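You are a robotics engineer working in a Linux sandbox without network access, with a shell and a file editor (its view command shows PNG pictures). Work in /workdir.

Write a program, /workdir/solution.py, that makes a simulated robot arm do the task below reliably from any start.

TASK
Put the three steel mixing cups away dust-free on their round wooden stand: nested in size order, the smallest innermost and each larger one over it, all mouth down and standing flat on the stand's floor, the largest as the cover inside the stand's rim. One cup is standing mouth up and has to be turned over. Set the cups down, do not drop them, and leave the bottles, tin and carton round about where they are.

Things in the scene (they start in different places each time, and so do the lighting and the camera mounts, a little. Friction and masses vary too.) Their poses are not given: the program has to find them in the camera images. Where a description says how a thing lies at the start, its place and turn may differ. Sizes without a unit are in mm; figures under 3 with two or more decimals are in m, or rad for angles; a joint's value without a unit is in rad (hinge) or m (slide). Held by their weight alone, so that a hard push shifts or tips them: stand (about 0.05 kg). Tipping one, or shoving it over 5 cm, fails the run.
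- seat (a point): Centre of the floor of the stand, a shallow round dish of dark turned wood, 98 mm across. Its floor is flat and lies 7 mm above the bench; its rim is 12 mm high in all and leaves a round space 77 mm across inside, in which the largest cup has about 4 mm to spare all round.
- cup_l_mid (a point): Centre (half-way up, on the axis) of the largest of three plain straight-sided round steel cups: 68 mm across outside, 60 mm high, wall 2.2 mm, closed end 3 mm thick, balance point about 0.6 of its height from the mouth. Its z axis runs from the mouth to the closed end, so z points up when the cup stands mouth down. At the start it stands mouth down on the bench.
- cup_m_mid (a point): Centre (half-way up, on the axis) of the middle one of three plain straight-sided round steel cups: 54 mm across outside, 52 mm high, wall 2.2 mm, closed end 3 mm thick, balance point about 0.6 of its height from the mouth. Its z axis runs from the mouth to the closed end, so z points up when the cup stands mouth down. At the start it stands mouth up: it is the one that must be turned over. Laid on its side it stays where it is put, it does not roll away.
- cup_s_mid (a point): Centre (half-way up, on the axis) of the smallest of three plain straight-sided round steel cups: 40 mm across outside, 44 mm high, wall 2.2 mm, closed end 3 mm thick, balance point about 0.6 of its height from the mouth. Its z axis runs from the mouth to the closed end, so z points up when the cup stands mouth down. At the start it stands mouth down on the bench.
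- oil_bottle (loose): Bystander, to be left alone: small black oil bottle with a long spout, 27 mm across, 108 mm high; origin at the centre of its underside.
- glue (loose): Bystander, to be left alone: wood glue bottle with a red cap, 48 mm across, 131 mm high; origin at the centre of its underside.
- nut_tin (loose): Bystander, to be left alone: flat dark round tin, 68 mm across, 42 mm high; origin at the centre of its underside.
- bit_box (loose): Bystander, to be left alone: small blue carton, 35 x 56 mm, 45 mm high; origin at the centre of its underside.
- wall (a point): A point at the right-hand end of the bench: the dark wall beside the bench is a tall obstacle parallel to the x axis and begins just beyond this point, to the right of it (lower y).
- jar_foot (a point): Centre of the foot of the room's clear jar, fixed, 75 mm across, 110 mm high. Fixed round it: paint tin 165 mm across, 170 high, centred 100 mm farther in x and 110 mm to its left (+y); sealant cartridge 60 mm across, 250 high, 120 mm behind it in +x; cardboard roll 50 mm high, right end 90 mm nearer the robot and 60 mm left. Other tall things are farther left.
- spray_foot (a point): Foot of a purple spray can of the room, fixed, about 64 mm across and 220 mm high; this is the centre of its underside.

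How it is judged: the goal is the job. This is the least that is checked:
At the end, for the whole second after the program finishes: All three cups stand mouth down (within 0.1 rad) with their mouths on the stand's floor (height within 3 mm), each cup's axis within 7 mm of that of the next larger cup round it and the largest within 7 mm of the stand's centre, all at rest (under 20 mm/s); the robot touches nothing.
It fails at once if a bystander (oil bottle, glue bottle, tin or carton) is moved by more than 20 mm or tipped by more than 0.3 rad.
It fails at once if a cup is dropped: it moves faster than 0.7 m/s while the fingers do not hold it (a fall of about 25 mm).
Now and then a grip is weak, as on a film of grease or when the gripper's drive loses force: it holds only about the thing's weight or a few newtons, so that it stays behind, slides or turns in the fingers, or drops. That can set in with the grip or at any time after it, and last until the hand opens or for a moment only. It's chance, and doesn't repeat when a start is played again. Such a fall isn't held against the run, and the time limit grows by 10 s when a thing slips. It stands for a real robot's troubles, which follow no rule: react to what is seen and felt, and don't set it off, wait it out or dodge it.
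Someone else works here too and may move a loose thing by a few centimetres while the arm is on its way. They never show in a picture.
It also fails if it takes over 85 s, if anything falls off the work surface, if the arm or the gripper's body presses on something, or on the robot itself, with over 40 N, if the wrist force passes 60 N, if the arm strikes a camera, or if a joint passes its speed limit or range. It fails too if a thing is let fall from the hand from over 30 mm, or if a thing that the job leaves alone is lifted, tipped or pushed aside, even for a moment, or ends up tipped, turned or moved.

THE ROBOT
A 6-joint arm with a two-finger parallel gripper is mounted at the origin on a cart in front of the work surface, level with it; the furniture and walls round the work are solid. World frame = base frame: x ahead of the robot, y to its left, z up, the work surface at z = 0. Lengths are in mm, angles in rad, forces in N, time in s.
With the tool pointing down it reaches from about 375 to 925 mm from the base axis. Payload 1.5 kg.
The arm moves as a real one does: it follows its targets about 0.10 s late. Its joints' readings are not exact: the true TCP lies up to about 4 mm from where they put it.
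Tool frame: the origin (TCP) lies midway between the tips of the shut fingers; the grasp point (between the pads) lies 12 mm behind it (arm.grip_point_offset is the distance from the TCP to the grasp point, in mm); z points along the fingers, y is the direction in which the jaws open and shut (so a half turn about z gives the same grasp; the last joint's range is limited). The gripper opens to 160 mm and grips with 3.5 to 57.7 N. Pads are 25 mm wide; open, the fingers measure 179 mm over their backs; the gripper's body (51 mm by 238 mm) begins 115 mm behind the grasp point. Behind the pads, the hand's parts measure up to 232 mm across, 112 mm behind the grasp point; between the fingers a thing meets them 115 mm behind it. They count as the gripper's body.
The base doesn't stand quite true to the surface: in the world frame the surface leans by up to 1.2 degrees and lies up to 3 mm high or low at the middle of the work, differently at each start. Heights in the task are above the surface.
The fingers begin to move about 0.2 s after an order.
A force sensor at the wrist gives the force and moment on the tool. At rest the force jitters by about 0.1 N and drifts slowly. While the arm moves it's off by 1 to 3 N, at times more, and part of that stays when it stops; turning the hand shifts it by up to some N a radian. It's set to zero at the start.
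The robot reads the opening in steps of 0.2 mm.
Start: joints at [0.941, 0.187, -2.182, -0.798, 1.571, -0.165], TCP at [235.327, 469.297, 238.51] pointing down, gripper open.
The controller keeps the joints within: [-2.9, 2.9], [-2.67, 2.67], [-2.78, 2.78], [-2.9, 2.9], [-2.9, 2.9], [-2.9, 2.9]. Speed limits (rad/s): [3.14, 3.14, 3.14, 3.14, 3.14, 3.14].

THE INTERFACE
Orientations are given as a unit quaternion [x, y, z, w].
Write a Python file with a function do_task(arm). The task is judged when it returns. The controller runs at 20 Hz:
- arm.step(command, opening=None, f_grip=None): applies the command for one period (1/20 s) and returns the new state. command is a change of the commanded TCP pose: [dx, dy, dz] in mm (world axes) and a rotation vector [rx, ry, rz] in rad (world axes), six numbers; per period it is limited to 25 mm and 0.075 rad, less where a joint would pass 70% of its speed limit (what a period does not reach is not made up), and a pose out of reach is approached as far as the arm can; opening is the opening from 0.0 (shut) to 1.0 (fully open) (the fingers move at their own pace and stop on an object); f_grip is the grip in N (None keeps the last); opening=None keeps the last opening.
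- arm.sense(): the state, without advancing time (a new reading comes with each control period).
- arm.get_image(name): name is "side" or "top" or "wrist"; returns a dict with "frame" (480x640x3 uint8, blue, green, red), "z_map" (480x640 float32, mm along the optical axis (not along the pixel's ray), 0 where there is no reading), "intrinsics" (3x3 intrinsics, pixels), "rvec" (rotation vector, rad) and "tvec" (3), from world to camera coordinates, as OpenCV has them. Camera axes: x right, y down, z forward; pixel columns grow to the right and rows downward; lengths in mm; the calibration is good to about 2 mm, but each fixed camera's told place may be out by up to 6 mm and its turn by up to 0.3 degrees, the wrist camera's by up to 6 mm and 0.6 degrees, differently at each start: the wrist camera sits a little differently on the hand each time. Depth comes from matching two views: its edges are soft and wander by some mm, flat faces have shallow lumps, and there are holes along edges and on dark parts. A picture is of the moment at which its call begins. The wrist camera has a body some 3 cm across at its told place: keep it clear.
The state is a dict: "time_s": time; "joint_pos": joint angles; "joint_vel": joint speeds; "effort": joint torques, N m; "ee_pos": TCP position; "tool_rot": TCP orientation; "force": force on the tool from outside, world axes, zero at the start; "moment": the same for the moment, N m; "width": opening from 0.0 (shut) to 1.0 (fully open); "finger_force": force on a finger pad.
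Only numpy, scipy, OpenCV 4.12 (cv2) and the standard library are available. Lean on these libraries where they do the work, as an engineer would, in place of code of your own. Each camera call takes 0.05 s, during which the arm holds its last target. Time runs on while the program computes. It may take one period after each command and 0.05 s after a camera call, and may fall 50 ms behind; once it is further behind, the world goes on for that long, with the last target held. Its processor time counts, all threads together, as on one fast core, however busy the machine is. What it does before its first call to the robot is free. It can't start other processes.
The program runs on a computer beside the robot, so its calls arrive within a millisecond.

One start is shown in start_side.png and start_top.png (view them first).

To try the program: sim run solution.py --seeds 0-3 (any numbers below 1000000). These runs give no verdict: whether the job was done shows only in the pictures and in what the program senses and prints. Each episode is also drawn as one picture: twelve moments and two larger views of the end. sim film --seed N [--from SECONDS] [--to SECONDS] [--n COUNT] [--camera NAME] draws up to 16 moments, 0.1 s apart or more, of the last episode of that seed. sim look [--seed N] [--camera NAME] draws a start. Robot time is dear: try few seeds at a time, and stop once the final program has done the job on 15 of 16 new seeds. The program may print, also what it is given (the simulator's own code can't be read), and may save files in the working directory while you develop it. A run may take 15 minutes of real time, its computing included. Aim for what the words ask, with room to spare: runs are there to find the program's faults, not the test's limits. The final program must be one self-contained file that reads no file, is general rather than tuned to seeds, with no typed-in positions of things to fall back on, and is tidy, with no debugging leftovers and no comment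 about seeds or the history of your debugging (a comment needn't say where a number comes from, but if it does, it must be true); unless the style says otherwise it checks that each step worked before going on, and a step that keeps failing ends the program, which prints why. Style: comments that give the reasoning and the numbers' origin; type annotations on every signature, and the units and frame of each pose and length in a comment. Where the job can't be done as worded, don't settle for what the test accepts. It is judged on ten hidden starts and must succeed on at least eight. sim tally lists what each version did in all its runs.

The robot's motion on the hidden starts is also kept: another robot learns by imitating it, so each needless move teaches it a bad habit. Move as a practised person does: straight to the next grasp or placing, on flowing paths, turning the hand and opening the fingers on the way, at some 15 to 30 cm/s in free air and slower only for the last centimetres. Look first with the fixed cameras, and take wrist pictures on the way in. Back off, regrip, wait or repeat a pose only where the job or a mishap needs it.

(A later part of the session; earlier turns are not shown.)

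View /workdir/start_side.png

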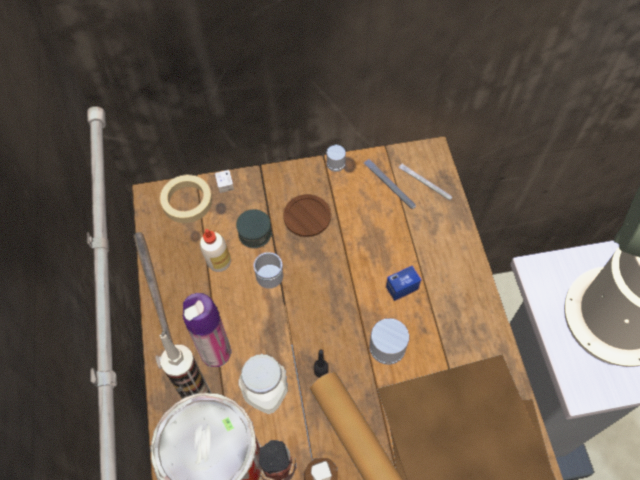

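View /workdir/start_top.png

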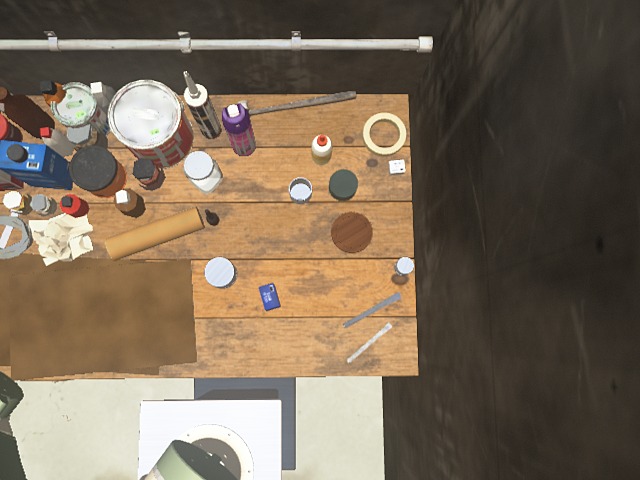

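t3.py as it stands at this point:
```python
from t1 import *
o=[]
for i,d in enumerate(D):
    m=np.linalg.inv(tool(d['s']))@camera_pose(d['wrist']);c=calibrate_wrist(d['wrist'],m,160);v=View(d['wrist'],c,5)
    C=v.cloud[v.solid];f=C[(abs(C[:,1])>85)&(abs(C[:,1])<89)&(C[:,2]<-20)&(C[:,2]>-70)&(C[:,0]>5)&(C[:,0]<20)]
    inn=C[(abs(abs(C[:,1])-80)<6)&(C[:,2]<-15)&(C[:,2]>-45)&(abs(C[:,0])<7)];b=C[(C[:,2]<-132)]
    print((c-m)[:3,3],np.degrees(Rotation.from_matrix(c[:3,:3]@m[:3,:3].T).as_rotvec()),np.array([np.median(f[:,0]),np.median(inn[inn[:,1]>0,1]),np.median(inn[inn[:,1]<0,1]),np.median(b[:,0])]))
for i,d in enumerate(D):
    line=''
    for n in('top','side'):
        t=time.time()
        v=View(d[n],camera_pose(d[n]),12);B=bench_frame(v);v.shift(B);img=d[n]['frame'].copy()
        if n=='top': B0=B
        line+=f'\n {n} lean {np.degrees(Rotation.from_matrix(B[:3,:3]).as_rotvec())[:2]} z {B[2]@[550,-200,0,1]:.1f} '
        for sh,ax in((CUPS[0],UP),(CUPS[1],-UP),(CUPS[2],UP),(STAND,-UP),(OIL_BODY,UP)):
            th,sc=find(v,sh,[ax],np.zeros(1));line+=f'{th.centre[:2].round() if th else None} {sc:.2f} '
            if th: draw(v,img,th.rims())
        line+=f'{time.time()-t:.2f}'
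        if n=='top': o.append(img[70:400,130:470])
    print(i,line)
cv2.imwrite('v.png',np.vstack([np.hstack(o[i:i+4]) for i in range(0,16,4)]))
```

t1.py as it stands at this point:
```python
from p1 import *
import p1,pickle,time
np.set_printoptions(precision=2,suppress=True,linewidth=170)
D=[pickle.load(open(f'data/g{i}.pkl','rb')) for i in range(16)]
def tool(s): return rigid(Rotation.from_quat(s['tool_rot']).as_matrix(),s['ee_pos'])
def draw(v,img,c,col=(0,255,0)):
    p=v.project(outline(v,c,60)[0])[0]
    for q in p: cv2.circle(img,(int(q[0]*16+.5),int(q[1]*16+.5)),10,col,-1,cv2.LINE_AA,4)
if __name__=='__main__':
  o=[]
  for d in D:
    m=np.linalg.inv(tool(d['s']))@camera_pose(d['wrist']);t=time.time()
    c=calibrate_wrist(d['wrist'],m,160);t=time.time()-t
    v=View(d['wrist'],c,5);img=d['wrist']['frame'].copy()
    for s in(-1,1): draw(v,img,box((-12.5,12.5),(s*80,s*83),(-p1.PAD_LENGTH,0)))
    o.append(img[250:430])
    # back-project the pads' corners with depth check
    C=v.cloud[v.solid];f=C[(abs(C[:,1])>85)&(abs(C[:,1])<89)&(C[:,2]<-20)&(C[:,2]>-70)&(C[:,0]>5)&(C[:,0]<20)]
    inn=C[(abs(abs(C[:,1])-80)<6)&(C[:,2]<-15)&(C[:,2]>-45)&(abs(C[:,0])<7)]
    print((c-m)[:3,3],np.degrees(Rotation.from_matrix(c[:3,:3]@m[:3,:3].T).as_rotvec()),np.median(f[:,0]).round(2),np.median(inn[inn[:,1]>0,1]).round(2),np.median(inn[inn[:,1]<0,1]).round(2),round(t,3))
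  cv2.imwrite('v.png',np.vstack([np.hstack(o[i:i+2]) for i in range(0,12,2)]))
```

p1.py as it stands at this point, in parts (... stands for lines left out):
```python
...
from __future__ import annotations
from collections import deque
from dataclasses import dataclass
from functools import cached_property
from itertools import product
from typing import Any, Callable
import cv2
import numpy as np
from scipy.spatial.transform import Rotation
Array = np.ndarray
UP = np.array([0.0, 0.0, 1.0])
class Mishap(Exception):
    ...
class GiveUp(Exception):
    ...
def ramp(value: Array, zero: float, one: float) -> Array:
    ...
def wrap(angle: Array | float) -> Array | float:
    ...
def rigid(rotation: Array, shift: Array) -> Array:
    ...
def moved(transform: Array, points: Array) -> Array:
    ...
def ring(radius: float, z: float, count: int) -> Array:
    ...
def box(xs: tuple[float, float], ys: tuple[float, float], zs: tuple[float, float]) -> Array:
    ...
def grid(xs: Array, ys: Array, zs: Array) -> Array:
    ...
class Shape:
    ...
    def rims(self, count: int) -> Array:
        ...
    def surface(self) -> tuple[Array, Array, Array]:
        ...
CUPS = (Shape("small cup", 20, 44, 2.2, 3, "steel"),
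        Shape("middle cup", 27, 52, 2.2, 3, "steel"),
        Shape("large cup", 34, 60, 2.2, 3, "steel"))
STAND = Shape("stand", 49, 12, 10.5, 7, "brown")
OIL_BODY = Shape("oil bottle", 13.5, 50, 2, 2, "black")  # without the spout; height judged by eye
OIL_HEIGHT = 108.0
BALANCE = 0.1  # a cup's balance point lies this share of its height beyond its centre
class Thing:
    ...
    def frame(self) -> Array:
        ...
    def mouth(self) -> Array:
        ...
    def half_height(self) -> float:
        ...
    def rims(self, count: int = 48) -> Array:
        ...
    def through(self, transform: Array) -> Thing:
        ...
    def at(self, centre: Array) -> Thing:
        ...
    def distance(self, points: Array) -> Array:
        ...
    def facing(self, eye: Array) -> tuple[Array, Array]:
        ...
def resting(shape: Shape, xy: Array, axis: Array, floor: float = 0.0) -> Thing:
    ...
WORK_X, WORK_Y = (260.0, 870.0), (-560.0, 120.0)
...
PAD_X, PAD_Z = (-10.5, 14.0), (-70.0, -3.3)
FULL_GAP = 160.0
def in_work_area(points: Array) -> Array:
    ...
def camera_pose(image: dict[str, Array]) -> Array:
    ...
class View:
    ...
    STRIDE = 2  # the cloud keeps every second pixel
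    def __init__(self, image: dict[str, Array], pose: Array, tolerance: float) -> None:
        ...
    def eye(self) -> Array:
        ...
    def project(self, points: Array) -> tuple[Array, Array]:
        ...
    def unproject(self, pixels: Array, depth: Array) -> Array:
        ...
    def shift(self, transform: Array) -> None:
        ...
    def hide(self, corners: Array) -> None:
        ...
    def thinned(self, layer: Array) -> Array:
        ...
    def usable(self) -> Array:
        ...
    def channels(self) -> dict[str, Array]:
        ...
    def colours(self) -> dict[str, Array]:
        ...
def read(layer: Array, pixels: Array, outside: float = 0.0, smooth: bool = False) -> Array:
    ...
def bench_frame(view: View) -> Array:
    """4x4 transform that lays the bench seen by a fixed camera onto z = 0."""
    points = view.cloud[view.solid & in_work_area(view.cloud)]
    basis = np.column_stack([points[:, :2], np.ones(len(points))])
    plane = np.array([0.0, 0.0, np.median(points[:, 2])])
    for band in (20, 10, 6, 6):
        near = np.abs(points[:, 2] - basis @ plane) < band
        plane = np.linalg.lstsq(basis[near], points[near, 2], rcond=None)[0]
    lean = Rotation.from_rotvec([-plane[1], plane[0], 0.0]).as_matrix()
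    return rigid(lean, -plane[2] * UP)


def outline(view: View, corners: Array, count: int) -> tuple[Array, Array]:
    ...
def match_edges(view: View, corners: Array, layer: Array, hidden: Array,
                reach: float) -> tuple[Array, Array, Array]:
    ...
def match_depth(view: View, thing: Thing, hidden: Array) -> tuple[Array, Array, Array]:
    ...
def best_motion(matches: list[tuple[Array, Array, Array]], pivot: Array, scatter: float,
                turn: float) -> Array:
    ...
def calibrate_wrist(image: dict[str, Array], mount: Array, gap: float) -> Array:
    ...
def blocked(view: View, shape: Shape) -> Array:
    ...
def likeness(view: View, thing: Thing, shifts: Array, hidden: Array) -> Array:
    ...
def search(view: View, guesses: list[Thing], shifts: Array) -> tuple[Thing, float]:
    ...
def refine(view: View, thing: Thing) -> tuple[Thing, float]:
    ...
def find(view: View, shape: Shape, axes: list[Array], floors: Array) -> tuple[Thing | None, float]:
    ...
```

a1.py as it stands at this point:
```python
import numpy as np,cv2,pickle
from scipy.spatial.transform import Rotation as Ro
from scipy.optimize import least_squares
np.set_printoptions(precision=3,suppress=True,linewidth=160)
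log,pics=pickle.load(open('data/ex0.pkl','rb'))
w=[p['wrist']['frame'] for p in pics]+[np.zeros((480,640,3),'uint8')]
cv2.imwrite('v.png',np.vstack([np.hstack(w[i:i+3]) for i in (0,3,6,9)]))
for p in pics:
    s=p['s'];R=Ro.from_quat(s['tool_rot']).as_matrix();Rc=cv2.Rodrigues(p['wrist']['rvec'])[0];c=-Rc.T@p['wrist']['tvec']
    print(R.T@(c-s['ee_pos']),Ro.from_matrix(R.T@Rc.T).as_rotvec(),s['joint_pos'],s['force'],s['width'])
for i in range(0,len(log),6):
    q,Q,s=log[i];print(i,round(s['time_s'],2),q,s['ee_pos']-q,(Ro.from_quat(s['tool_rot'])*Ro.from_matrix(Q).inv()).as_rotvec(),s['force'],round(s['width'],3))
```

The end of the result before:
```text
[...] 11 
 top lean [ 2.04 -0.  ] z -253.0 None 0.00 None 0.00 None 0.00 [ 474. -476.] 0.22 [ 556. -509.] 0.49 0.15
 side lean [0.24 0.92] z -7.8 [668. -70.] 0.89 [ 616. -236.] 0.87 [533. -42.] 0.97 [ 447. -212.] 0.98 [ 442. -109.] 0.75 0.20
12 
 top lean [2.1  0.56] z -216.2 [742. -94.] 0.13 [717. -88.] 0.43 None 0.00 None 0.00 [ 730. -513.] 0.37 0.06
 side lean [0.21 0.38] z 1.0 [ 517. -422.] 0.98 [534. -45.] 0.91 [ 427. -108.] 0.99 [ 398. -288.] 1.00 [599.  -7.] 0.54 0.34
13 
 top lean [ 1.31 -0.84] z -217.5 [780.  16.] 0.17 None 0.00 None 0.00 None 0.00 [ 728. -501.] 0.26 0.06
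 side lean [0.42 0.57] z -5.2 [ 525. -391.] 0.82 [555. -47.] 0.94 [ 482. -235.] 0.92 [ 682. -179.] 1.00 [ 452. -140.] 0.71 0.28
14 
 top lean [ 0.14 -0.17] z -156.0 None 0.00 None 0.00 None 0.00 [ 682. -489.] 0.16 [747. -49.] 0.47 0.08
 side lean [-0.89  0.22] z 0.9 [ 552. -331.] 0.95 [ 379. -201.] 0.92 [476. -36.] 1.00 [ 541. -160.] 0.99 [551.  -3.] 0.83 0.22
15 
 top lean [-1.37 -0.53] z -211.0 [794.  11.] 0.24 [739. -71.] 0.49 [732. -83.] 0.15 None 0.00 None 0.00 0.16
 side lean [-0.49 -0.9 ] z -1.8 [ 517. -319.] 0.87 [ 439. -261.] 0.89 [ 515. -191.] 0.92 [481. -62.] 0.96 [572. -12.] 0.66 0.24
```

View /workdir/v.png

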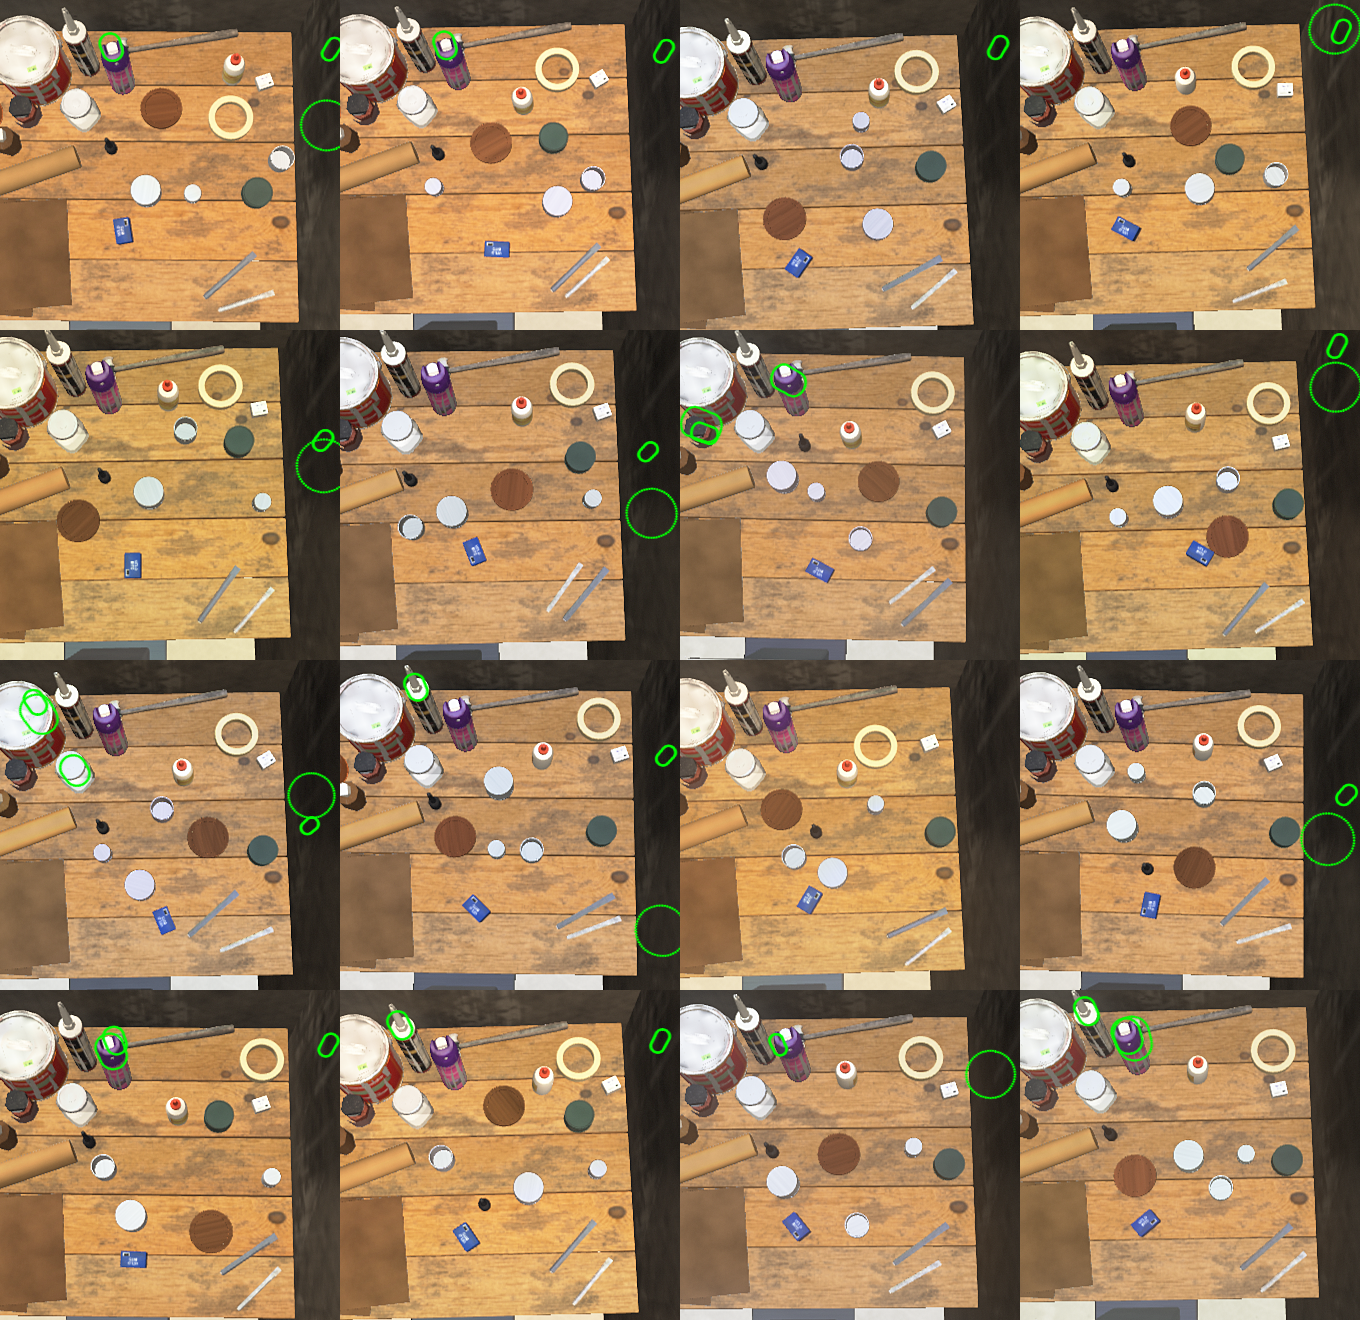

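```bash
cd /workdir; python3 - <<'E'
s=open('p1.py').read()
s=s.replace('''    plane = np.array([0.0, 0.0, np.median(points[:, 2])])
    for band in (20, 10, 6, 6):''','''    plane = np.zeros(3)
    for band in (25, 15, 10, 6, 6):''')
open('p1.py','w').write(s)
E
python3 t3.py | tail -48
cat > t4.py <<'E'
from t1 import *
log,pics=pickle.load(open('data/ex0.pkl','rb'))
d=D[0];m=np.linalg.inv(tool(d['s']))@camera_pose(d['wrist']);c=calibrate_wrist(d['wrist'],m,160)
v=View(d['top'],camera_pose(d['top']),12);B=bench_frame(v);v.shift(B)
T=[find(v,sh,[ax],np.zeros(1))[0] for sh,ax in((CUPS[0],UP),(CUPS[1],-UP),(CUPS[2],UP),(STAND,-UP))]
for k,p in enumerate(pics):
    t=time.time()
    tl=B@camera_pose(p['wrist'])@np.linalg.inv(m);v=View(p['wrist'],tl@c,4)
    g=p['s']['width']*80
    for s in(-1,1): v.hide(moved(tl,np.vstack([box((-13,13),(s*g,s*(g+10)),(0,0)),box((-13,13),(s*g,s*(g+22)),(-115,-115))])))
    v.hide(moved(tl,box((-26,26),(-119,119),(-130,-112))))
    B2=bench_frame(v);dz=B2[2]@[*tl[:2,3],0,1];v.shift(rigid(np.eye(3),dz*UP));v.colours
    print(k,np.degrees(Rotation.from_matrix(B2[:3,:3]).as_rotvec())[:2],round(dz,1),round(time.time()-t,3))
    for th in T:
        t=time.time();a,s1=search(v,[th],grid(np.arange(-60,61,5),np.arange(-60,61,5),[0]));t1=time.time();b,s2=refine(v,a)
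        if s1>.25:print('   ',th.shape.name,b.centre,b.axis,round(s1,2),round(s2,2),round(t1-t,3),round(time.time()-t1,3))
E
python3 t4.py
```

View /workdir/v.png

```text
0 
 top lean [-0.91 -0.02] z -5.9 [ 482. -235.] 0.96 [ 569. -441.] 0.90 [ 490. -132.] 1.00 [ 687. -163.] 0.99 [598. -49.] 0.62 0.64
 side lean [-0.89 -0.08] z 6.6 [ 480. -234.] 0.96 [ 561. -438.] 0.85 [ 484. -129.] 0.92 [ 683. -159.] 1.00 [590. -41.] 0.53 0.37
1 
 top lean [-0.31  0.82] z -9.2 [486. -27.] 0.85 [ 500. -388.] 1.00 [ 444. -302.] 0.99 [ 585. -154.] 1.00 [557. -37.] 0.65 0.61
 side lean [-0.3   1.23] z 0.2 [491. -16.] 0.94 [ 497. -389.] 0.90 [ 448. -300.] 0.98 [ 592. -150.] 0.98 [569. -25.] 0.60 0.24
2 
 top lean [-0.07 -0.75] z -7.4 [ 655. -233.] 0.99 [ 577. -213.] 1.00 [ 420. -261.] 1.00 [438. -53.] 0.96 [569.  -4.] 0.62 0.50
 side lean [-0.21 -0.77] z -3.0 [ 661. -237.] 0.82 [ 582. -218.] 0.92 [ 425. -270.] 0.91 [452. -55.] 0.98 [574.  -2.] 0.47 0.35
3 
 top lean [-1.2  0.4] z -1.7 [489. -42.] 0.98 [ 511. -392.] 0.99 [ 478. -216.] 1.00 [ 632. -199.] 0.96 [553. -51.] 0.65 0.26
 side lean [-1.1   0.65] z 4.5 [493. -30.] 0.98 [ 514. -391.] 0.86 [ 481. -213.] 0.97 [ 639. -189.] 0.91 [560. -52.] 0.49 0.31
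4 
 top lean [-0.4  -1.08] z 1.2 [ 495. -406.] 0.93 [ 669. -241.] 1.00 [ 523. -157.] 1.00 [467.   4.] 0.93 [564. -53.] 0.67 0.50
 side lean [-0.22 -1.24] z -3.3 [ 501. -416.] 0.94 [ 668. -248.] 0.90 [ 528. -160.] 0.85 [469.   6.] 0.88 [569. -57.] 0.66 0.32
5 
 top lean [-1.22  0.53] z -6.1 [ 513. -405.] 0.84 [455.   3.] 1.00 [487. -92.] 1.00 [ 543. -223.] 0.98 [564.   2.] 0.62 0.89
 side lean [-1.28  0.48] z -0.9 [ 516. -407.] 0.80 [455.  -1.] 1.00 [488. -90.] 0.99 [ 544. -220.] 0.99 [566.  16.] 0.74 0.26
6 
 top lean [-0.1  -0.74] z 3.3 [ 533. -126.] 0.96 [ 431. -232.] 1.00 [565. -48.] 1.00 [ 566. -270.] 0.94 [648. -91.] 0.66 0.64
 side lean [-0.52 -0.52] z 9.8 [ 539. -127.] 0.91 [ 427. -235.] 0.84 [568. -45.] 1.00 [ 565. -271.] 0.94 [652. -92.] 0.70 0.68
7 
 top lean [ 0.19 -0.47] z 1.2 [497. -44.] 0.99 [ 582. -295.] 1.00 [ 529. -162.] 1.00 [ 450. -294.] 0.99 [578. -32.] 0.60 0.80
 side lean [ 0.16 -0.5 ] z -0.6 [500. -42.] 0.83 [ 578. -300.] 0.84 [ 530. -159.] 1.00 [ 451. -290.] 0.99 [571. -31.] 0.59 0.18
8 
 top lean [-1.25 -0.13] z 0.7 [483. -44.] 0.93 [ 583. -184.] 1.00 [ 403. -129.] 0.99 [ 518. -291.] 0.95 [543. -43.] 0.72 0.46
 side lean [-1.28  0.01] z 2.9 [478. -41.] 1.00 [ 583. -182.] 0.89 [ 403. -130.] 0.98 [ 519. -283.] 0.98 [540. -44.] 0.55 0.21
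9 
 top lean [ 0.19 -0.65] z 5.0 [ 489. -149.] 0.90 [ 485. -232.] 0.99 [ 643. -154.] 1.00 [518. -51.] 0.97 [600.   1.] 0.74 0.58
 side lean [-0.15 -0.99] z 3.5 [ 482. -145.] 0.92 [ 478. -227.] 0.93 [ 637. -148.] 0.87 [512. -43.] 0.99 [591.   3.] 0.62 0.25
10 
 top lean [-1.17 -0.83] z -2.2 [ 584. -274.] 0.97 [468. -85.] 0.96 [ 427. -174.] 1.00 [578. -56.] 0.94 [ 523. -140.] 0.63 0.68
 side lean [-0.97 -0.84] z -1.8 [ 580. -269.] 0.81 [463. -79.] 0.95 [ 420. -169.] 0.98 [584. -49.] 0.86 [ 499. -404.] 0.36 0.26
11 
 top lean [0.19 0.77] z -2.8 [658. -75.] 0.91 [ 616. -230.] 1.00 [530. -45.] 1.00 [ 441. -214.] 1.00 [ 437. -102.] 0.61 0.66
 side lean [0.2  0.91] z -7.7 [668. -70.] 0.89 [ 616. -236.] 0.88 [533. -42.] 0.97 [ 447. -212.] 0.98 [ 442. -109.] 0.75 0.26
12 
 top lean [0.21 0.14] z 6.7 [ 500. -426.] 0.96 [522. -45.] 0.97 [ 409. -108.] 0.98 [ 384. -288.] 0.98 [585.  -8.] 0.65 0.51
 side lean [0.17 0.36] z 1.0 [ 517. -422.] 0.98 [534. -45.] 0.91 [ 427. -108.] 0.99 [ 398. -287.] 1.00 [599.  -7.] 0.55 0.28
13 
 top lean [0.24 0.49] z 3.9 [ 515. -389.] 0.99 [550. -33.] 0.97 [ 474. -232.] 0.96 [ 679. -179.] 1.00 [ 447. -132.] 0.64 0.56
 side lean [0.38 0.53] z -5.1 [ 525. -395.] 0.84 [555. -47.] 0.94 [ 482. -239.] 0.93 [ 682. -179.] 1.00 [ 451. -140.] 0.72 0.27
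14 
 top lean [-1.38  0.13] z 6.5 [ 556. -334.] 0.99 [ 383. -202.] 0.99 [479. -40.] 1.00 [ 550. -164.] 0.99 [554. -11.] 0.59 0.51
 side lean [-1.13  0.17] z 1.2 [ 552. -331.] 0.95 [ 379. -201.] 0.92 [476. -35.] 0.99 [ 541. -160.] 0.99 [551.  -3.] 0.81 0.23
15 
 top lean [-0.84 -0.32] z -5.4 [ 532. -314.] 0.91 [ 457. -254.] 1.00 [ 530. -184.] 0.98 [490. -61.] 0.99 [584.  -2.] 0.71 0.37
 side lean [-0.59 -0.93] z -1.7 [ 517. -319.] 0.88 [ 439. -261.] 0.90 [ 515. -190.] 0.92 [481. -62.] 0.96 [572. -12.] 0.66 0.21
0 [0.18 0.24] 2.1 0.038
    small cup [ 487.63 -232.43   22.38] [0.03 0.05 1.  ] 0.99 1.0 0.006 0.01
    middle cup [ 569.81 -434.89   27.32] [ 0.01 -0.08 -1.  ] 0.89 1.0 0.007 0.01
    large cup [ 491.1  -127.95   29.92] [0.02 0.   1.  ] 1.0 1.0 0.006 0.01
    stand [ 691.94 -157.03    6.84] [ 0. -0. -1.] 1.0 0.99 0.01 0.011
1 [0.18 0.23] 1.8 0.048
    small cup [ 487.3  -232.52   22.42] [0.03 0.06 1.  ] 1.0 1.0 0.009 0.011
    large cup [ 490.87 -128.31   29.87] [0.02 0.   1.  ] 1.0 1.0 0.006 0.01
    stand [ 691.5  -157.28    8.12] [-0.  0. -1.] 0.42 0.06 0.009 0.013
2 [0.16 0.16] 1.7 0.059
    small cup [ 487.15 -232.54   22.2 ] [0.04 0.07 1.  ] 0.98 0.98 0.009 0.015
    large cup [ 490.84 -128.47   30.01] [0.03 0.   1.  ] 1.0 1.0 0.01 0.013
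3 [0.18 0.2 ] 1.9 0.054
    small cup [ 487.51 -232.43   22.53] [0.03 0.05 1.  ] 0.99 1.0 0.008 0.011
    middle cup [ 569.79 -435.1    29.17] [ 0.    0.01 -1.  ] 0.99 0.85 0.008 0.012
    large cup [ 490.92 -128.11   30.01] [0.01 0.   1.  ] 1.0 1.0 0.007 0.01
    stand [ 691.88 -157.26    6.87] [ 0.  0. -1.] 1.0 1.0 0.01 0.011
4 [0.15 0.23] 1.6 0.038
    small cup [ 487.04 -233.85   22.13] [-0.   -0.02  1.  ] 1.0 1.0 0.006 0.01
    middle cup [ 509.74 -402.49   28.3 ] [-0.34  0.5  -0.8 ] 0.31 0.25 0.006 0.01
    large cup [ 490.34 -129.65   29.77] [-0.   -0.04  1.  ] 1.0 1.0 0.008 0.01
    stand [ 691.17 -157.68    6.5 ] [-0. -0. -1.] 0.96 0.85 0.01 0.011
5 [ 0.17 -0.  ] 1.1 0.026
    middle cup [ 567.36 -435.02   25.52] [ 0.   -0.05 -1.  ] 0.85 0.98 0.007 0.011
6 [0.41 0.  ] 0.6 0.028
    middle cup [ 567.2  -434.65   25.87] [-0.   -0.04 -1.  ] 0.85 0.99 0.007 0.012
7 [0.43 0.33] 1.3 0.03
    stand [ 689.84 -158.11    6.21] [-0. -0. -1.] 0.94 0.92 0.015 0.015
8 [0.28 0.26] 1.3 0.05
    stand [ 689.73 -158.28    6.01] [ 0. -0. -1.] 1.0 1.0 0.015 0.013
9 [0.07 0.11] 2.3 0.045
    small cup [ 486.86 -231.77   21.51] [0.06 0.05 1.  ] 0.92 0.96 0.009 0.012
    middle cup [ 568.33 -433.9    28.4 ] [-0. -0. -1.] 0.96 1.0 0.009 0.01
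    large cup [ 491.15 -127.16   29.92] [0.06 0.   1.  ] 1.0 1.0 0.007 0.011
10 [0.2  0.28] 1.7 0.047
    small cup [ 486.5  -232.73   21.81] [0.   0.05 1.  ] 1.0 0.99 0.008 0.016
    large cup [ 490.66 -127.99   29.64] [-0.03 -0.    1.  ] 1.0 1.0 0.008 0.011
    stand [ 690.54 -157.23    6.72] [-0.  0. -1.] 0.99 0.88 0.009 0.01
```

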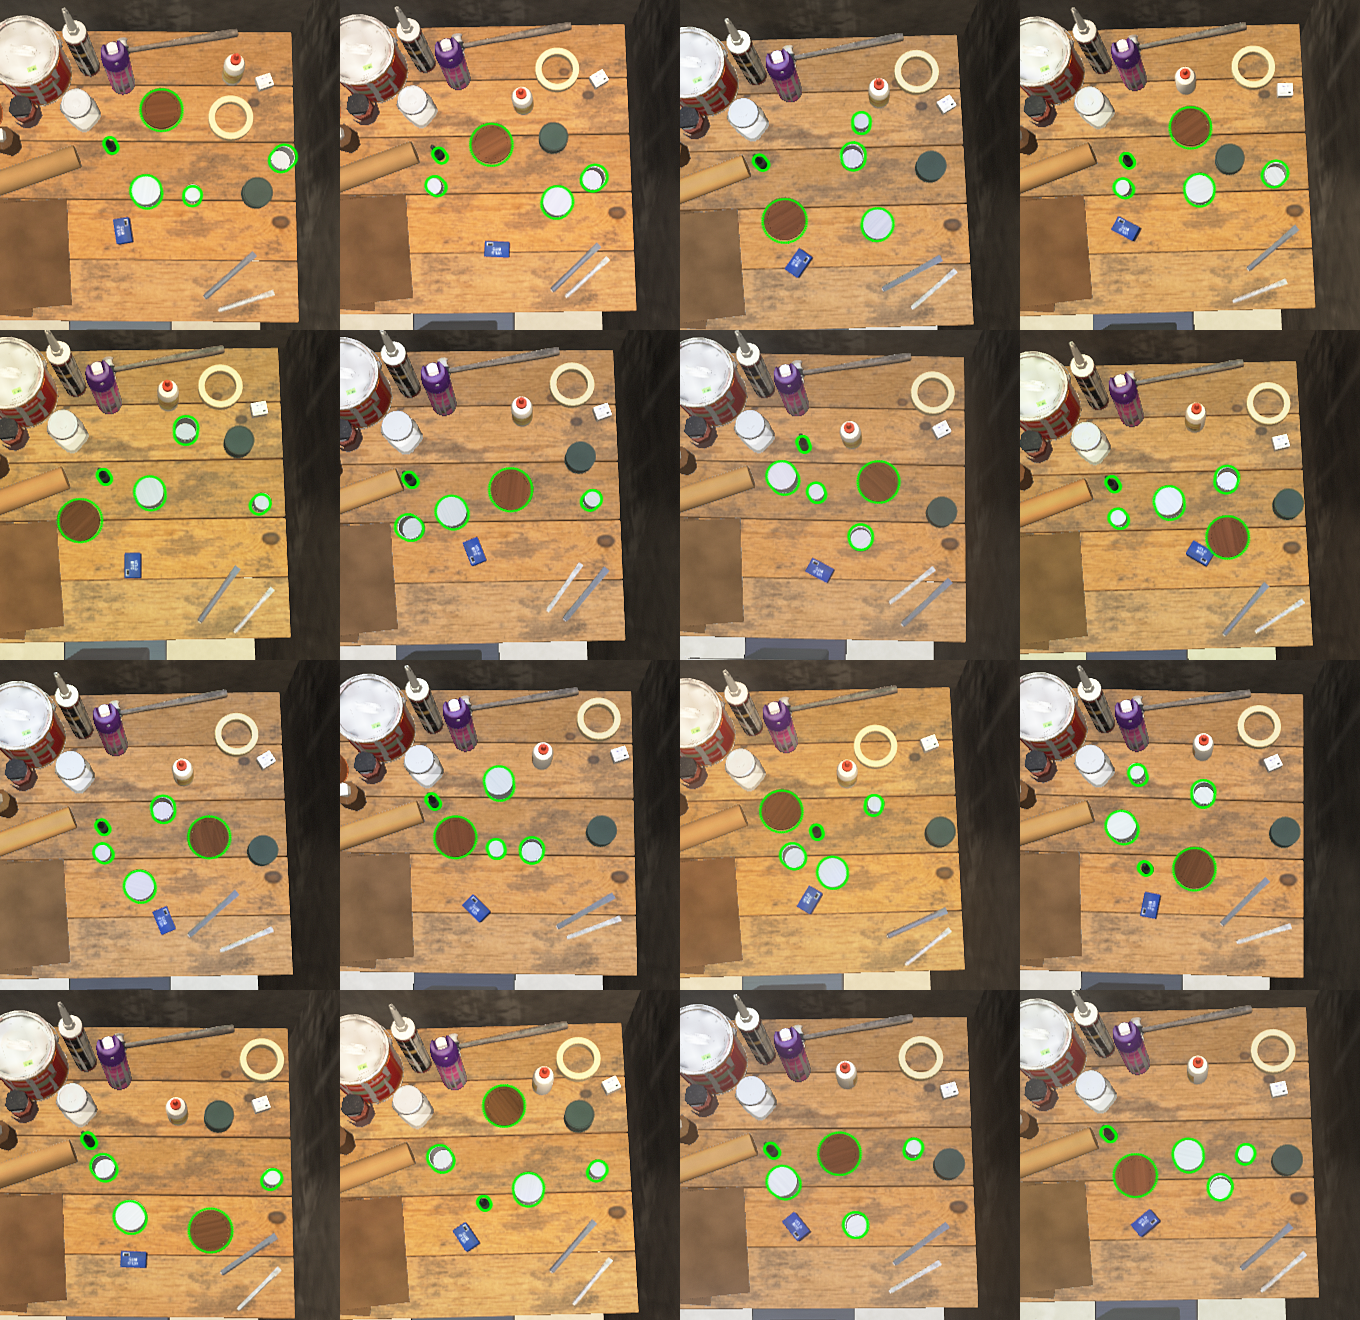

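```bash
cd /workdir; cat >> t4.py <<'E'
o=[]
for k,i in((2,2),(2,0),(6,1),(9,2),(9,0),(8,3)):
    p=pics[k];tl=B@camera_pose(p['wrist'])@np.linalg.inv(m);v=View(p['wrist'],tl@c,4)
    B2=bench_frame(v);v.shift(B2)
    a,s1=search(v,[T[i]],grid(np.arange(-60,61,5),np.arange(-60,61,5),[0]));b,_=refine(v,a)
    th=b
    for _ in range(5):
        th=Thing(b.shape,th.centre,T[i].axis);M=[match_edges(v,th.rims(),v.channels['warm' if i<3 else 'light'],v.hidden,2),match_depth(v,th,v.hidden)];th=th.through(best_motion(M,th.centre,1.5,1e-4))
    print(k,i,b.centre,th.centre);print((M[0][2][::3]).round(1));print((M[1][2][::3]).round(1))
    u=v.project(th.centre)[0].astype(int);sl=np.s_[u[1]-90:u[1]+90,u[0]-90:u[0]+90]
    img=cv2.resize(p['wrist']['frame'][sl],None,fx=3,fy=3,interpolation=cv2.INTER_CUBIC);w=cv2.cvtColor(cv2.resize((v.channels['warm'][sl]*120+60).clip(0,255).astype('uint8'),None,fx=3,fy=3),cv2.COLOR_GRAY2BGR)
    for q in v.project(th.rims())[0]:
        q=(q-u+90.5)*3-.5
        cv2.circle(img,(int(round(q[0])),int(round(q[1]))),1,(0,255,0),-1)
    o.append(img)
cv2.imwrite('v.png',np.vstack([np.hstack(o[:3]),np.hstack(o[3:])]))
E
python3 t4.py | tail -32
```

View /workdir/v.png

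```text
6 [0.41 0.  ] 0.6 0.033
    middle cup [ 567.2  -434.65   25.87] [-0.   -0.04 -1.  ] 0.85 0.99 0.009 0.015
7 [0.43 0.33] 1.3 0.037
    stand [ 689.84 -158.11    6.21] [-0. -0. -1.] 0.94 0.92 0.013 0.012
8 [0.28 0.26] 1.3 0.045
    stand [ 689.73 -158.28    6.01] [ 0. -0. -1.] 1.0 1.0 0.014 0.015
9 [0.07 0.11] 2.3 0.047
    small cup [ 486.86 -231.77   21.51] [0.06 0.05 1.  ] 0.92 0.96 0.011 0.013
    middle cup [ 568.33 -433.9    28.4 ] [-0. -0. -1.] 0.96 1.0 0.009 0.013
    large cup [ 491.15 -127.16   29.92] [0.06 0.   1.  ] 1.0 1.0 0.01 0.014
10 [0.2  0.28] 1.7 0.05
    small cup [ 486.5  -232.73   21.81] [0.   0.05 1.  ] 1.0 0.99 0.008 0.013
    large cup [ 490.66 -127.99   29.64] [-0.03 -0.    1.  ] 1.0 1.0 0.008 0.013
    stand [ 690.54 -157.23    6.72] [-0.  0. -1.] 0.99 0.88 0.013 0.013
2 2 [ 490.98 -128.54   29.82] [ 490.48 -128.56   29.62]
[-0.7 -0.7 -0.9 -1.2 -1.  -0.8 -1.  -1.  -0.9 -0.8 -1.  -1.  -0.8 -0.7 -0.7 -0.7 -0.3 -0.4 -0.4 -0.5 -0.5 -0.6 -0.6 -0.7 -0.7 -0.7 -0.4 -0.4 -0.5 -0.6]
[ 0.4  1.2 -0.4 -0.8  1.5  0.5  1.1  0.8 -0.1 -0.1  1.   1.1]
2 0 [ 487.22 -232.57   21.94] [ 486.4  -233.76   21.87]
[-1.8 -1.7 -2.  -1.8 -2.  -1.9 -1.5 -1.5 -1.  -0.3 -0.   0.  -0.1 -0.2 -0.  -0.  -0.2 -0.1 -0.1 -0.  -0.  -0.1 -0.1 -0.1 -0.1 -0.1 -0.2 -0.8 -1.2 -1.8]
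[ 1.6  0.  -0.5  0.   1.1 -0.5 -1.3 -0.1 -0.7  0.1  0.3  0.8 -0.5 -0.6 -0.9 -0.1 -0.9]
6 1 [ 567.19 -434.97   25.88] [ 567.21 -435.35   25.92]
[-0.2  0.1  0.1  0.1 -0.1 -0.1 -0.5 -0.6 -0.6 -0.4 -0.4 -0.5 -0.4  0.   0.1 -0.  -0.   0.  -0.4 -0.4 -0.4]
[-0.9  0.   0.   1.3 -0.5  1.2  1.1  0.8  0.6  2.1  0.6  1.7]
9 2 [ 491.2  -127.19   30.03] [ 489.92 -127.28   29.98]
[-0.  -0.1  0.   0.1 -0.4 -0.8 -1.3 -1.6 -1.7 -1.9 -1.6 -1.4 -1.5 -1.6 -1.5 -1.1 -0.5  0.   0.   0.1  0.1 -0.  -0.1 -0.3 -0.4 -0.5 -0.2 -0.4 -0.1 -0.2]
[ 0.8 -0.4 -0.8 -1.4  0.5  0.1  0.5  1.1  0.7  0.3  1.1  1.2 -1.2 -0.7 -0.9 -0.8]
9 0 [ 486.92 -231.78   21.54] [ 486.19 -232.38   21.79]
[-1.  -1.4 -1.7 -1.9 -1.7 -1.8 -1.9 -1.8 -1.4 -1.5 -0.6 -0.1 -0.1 -0.1 -0.1 -0.  -0.1 -0.2 -0.4 -0.  -0.2 -0.4 -0.2 -0.2 -0.1 -0.2 -0.3 -0.2 -0.2 -0.2]
[ 0.  -0.1  0.6  1.6  1.4 -0.1 -1.5  0.5 -0.4  0.9 -2.2 -0.5  0.2 -1.1 -0.4 -0.5  0.4 -0.9  0.4 -0.5]
8 3 [ 689.73 -158.28    5.94] [ 689.74 -158.28    5.86]
[-0.1 -0.3 -0.1 -0.  -0.1 -0.2 -0.1 -0.1 -0.1 -0.1 -0.2 -0.3 -0.4 -0.2 -0.2 -0.1 -0.1  0.1 -0.  -0.3 -0.1 -0.4 -0.1 -0.1 -0.2 -0.1  0.  -0.1 -0.1 -0.1]
[-0.6 -1.2  1.3 -0.8  0.4 -0.4  0.8  0.1 -0.1 -0.1 -0.2 -0.6  0.9 -0.6 -0.6  0.1 -0.8  0.1 -1.4  1.1  0.  -1.2  0.2 -0.6  1.4  0.8  0.1 -0.5]
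```

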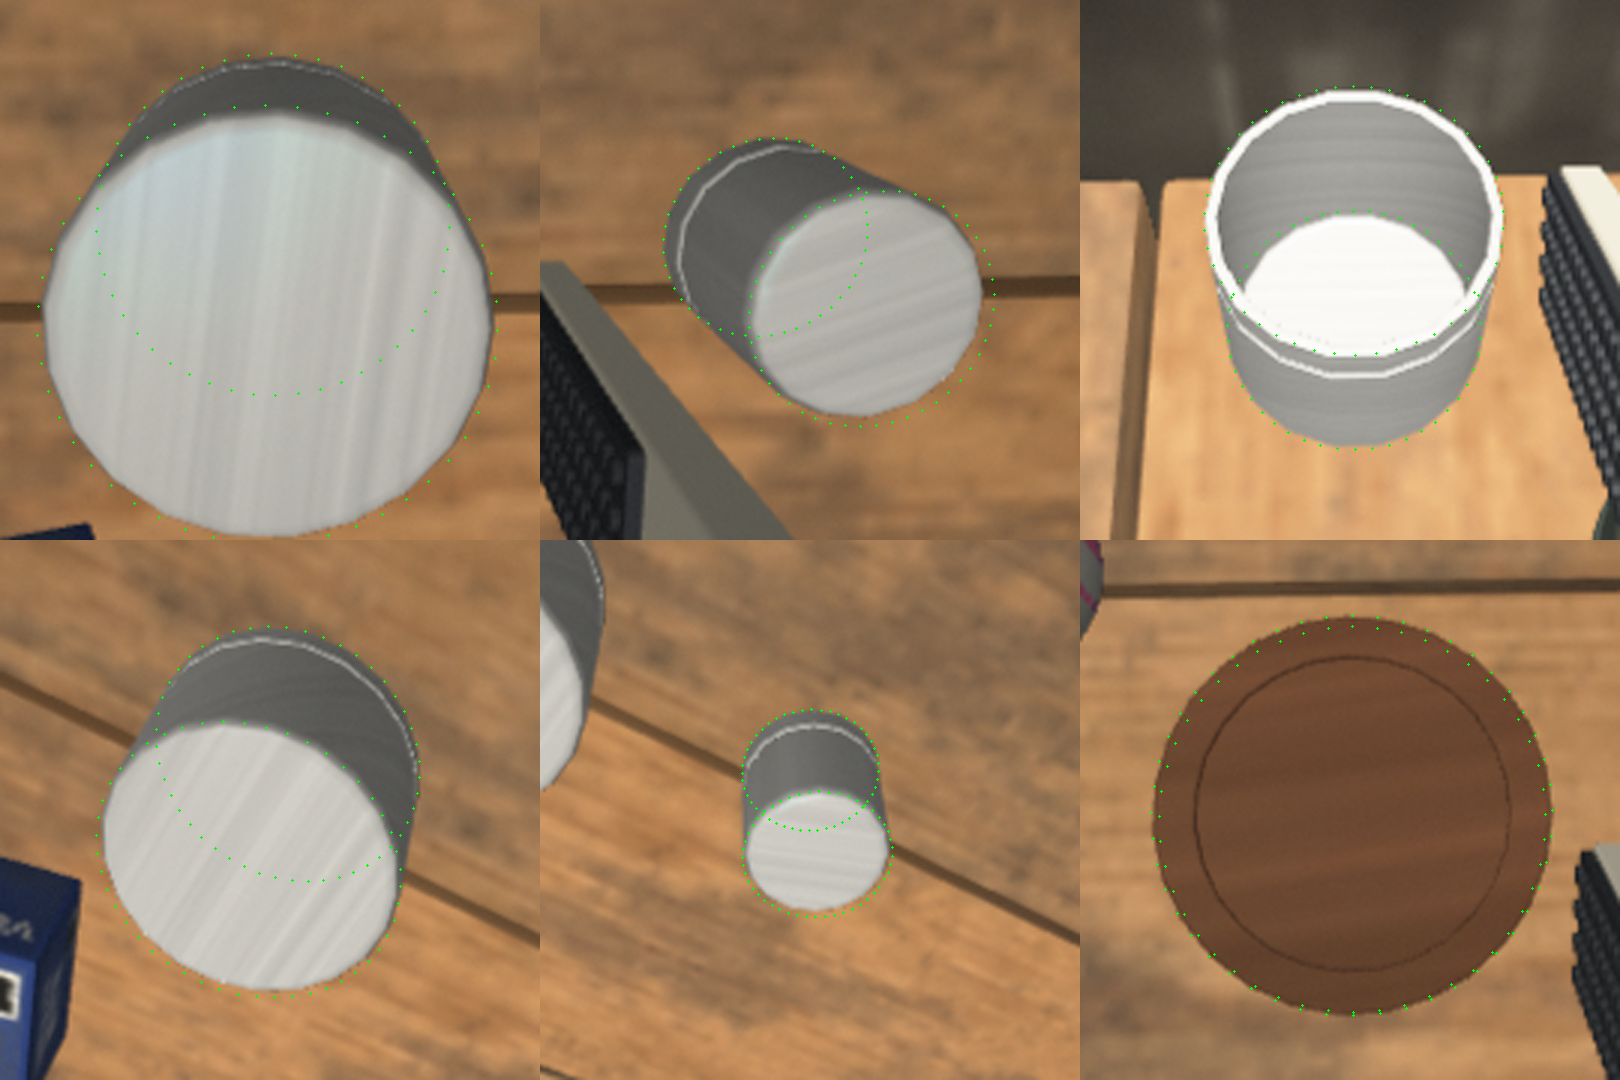

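```bash
cd /workdir; cat > t5.py <<'E'
from t1 import *
log,pics=pickle.load(open('data/ex0.pkl','rb'))
d=D[0];m=np.linalg.inv(tool(d['s']))@camera_pose(d['wrist']);c=calibrate_wrist(d['wrist'],m,160)
v=View(d['top'],camera_pose(d['top']),12);B=bench_frame(v);v.shift(B)
T=[find(v,sh,[ax],np.zeros(1))[0] for sh,ax in((CUPS[0],UP),(CUPS[1],-UP),(CUPS[2],UP))]
C=[]
for k,i in [(k,i) for k in (0,1,2,3,4,9,10) for i in(0,2)]+[(5,1),(6,1),(9,1)]:
    p=pics[k];tl=B@camera_pose(p['wrist'])@np.linalg.inv(m);v=View(p['wrist'],tl@c,4);v.shift(bench_frame(v))
    C.append((v,search(v,[T[i]],grid(np.arange(-30,31,5),np.arange(-30,31,5),[0]))[0]))
for dr,a,b in product((0,.2,.4),(1.5,2,2.5,3),(1,1.5)):
    Shape.rims=lambda s,n:np.vstack([ring(s.radius-dr,-s.height/2,n),ring(s.radius-dr,s.height/2-a*b,n),ring(s.radius-dr-a,s.height/2,n)])
    R=[(v,refine(v,t)[0]) for v,t in C]
    print(dr,a,b,np.degrees([np.mean(x:=[np.hypot(*t.axis[:2]) for v,t in R]),max(x)]),np.mean([t.centre[2]-t.shape.height/2 for v,t in R]).round(2),np.mean([np.median(abs(match_edges(v,t.rims(),v.channels['warm'],v.hidden,2)[2])) for v,t in R]).round(3))
E
python3 t5.py
```

```text
0 1.5 1 [1.56 2.87] -0.08 0.158
0 1.5 1.5 [1.21 1.99] -0.05 0.131
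0 2 1 [1.33 2.21] -0.09 0.142
0 2 1.5 [0.72 1.58] -0.03 0.114
0 2.5 1 [1.  1.8] -0.03 0.128
0 2.5 1.5 [0.41 1.04] -0.07 0.1
0 3 1 [0.71 1.58] -0.05 0.113
0 3 1.5 [0.44 1.33] -0.08 0.095
0.2 1.5 1 [0.97 1.81] -0.04 0.104
0.2 1.5 1.5 [0.59 1.26] 0.03 0.09
0.2 2 1 [0.74 1.37] 0.02 0.094
0.2 2 1.5 [0.31 0.76] 0.01 0.08
0.2 2.5 1 [0.48 1.07] -0.0 0.086
0.2 2.5 1.5 [0.41 1.39] -0.09 0.086
0.2 3 1 [0.31 0.79] -0.03 0.082
0.2 3 1.5 [0.85 1.91] -0.06 0.104
0.4 1.5 1 [0.44 0.96] 0.04 0.112
0.4 1.5 1.5 [0.28 0.79] 0.02 0.115
0.4 2 1 [0.3  0.77] 0.02 0.115
0.4 2 1.5 [0.55 1.18] 0.0 0.126
0.4 2.5 1 [0.38 1.28] 0.0 0.115
0.4 2.5 1.5 [1.04 1.93] -0.03 0.143
0.4 3 1 [0.53 1.26] -0.02 0.128
0.4 3 1.5 [1.46 2.46] 0.03 0.172
```

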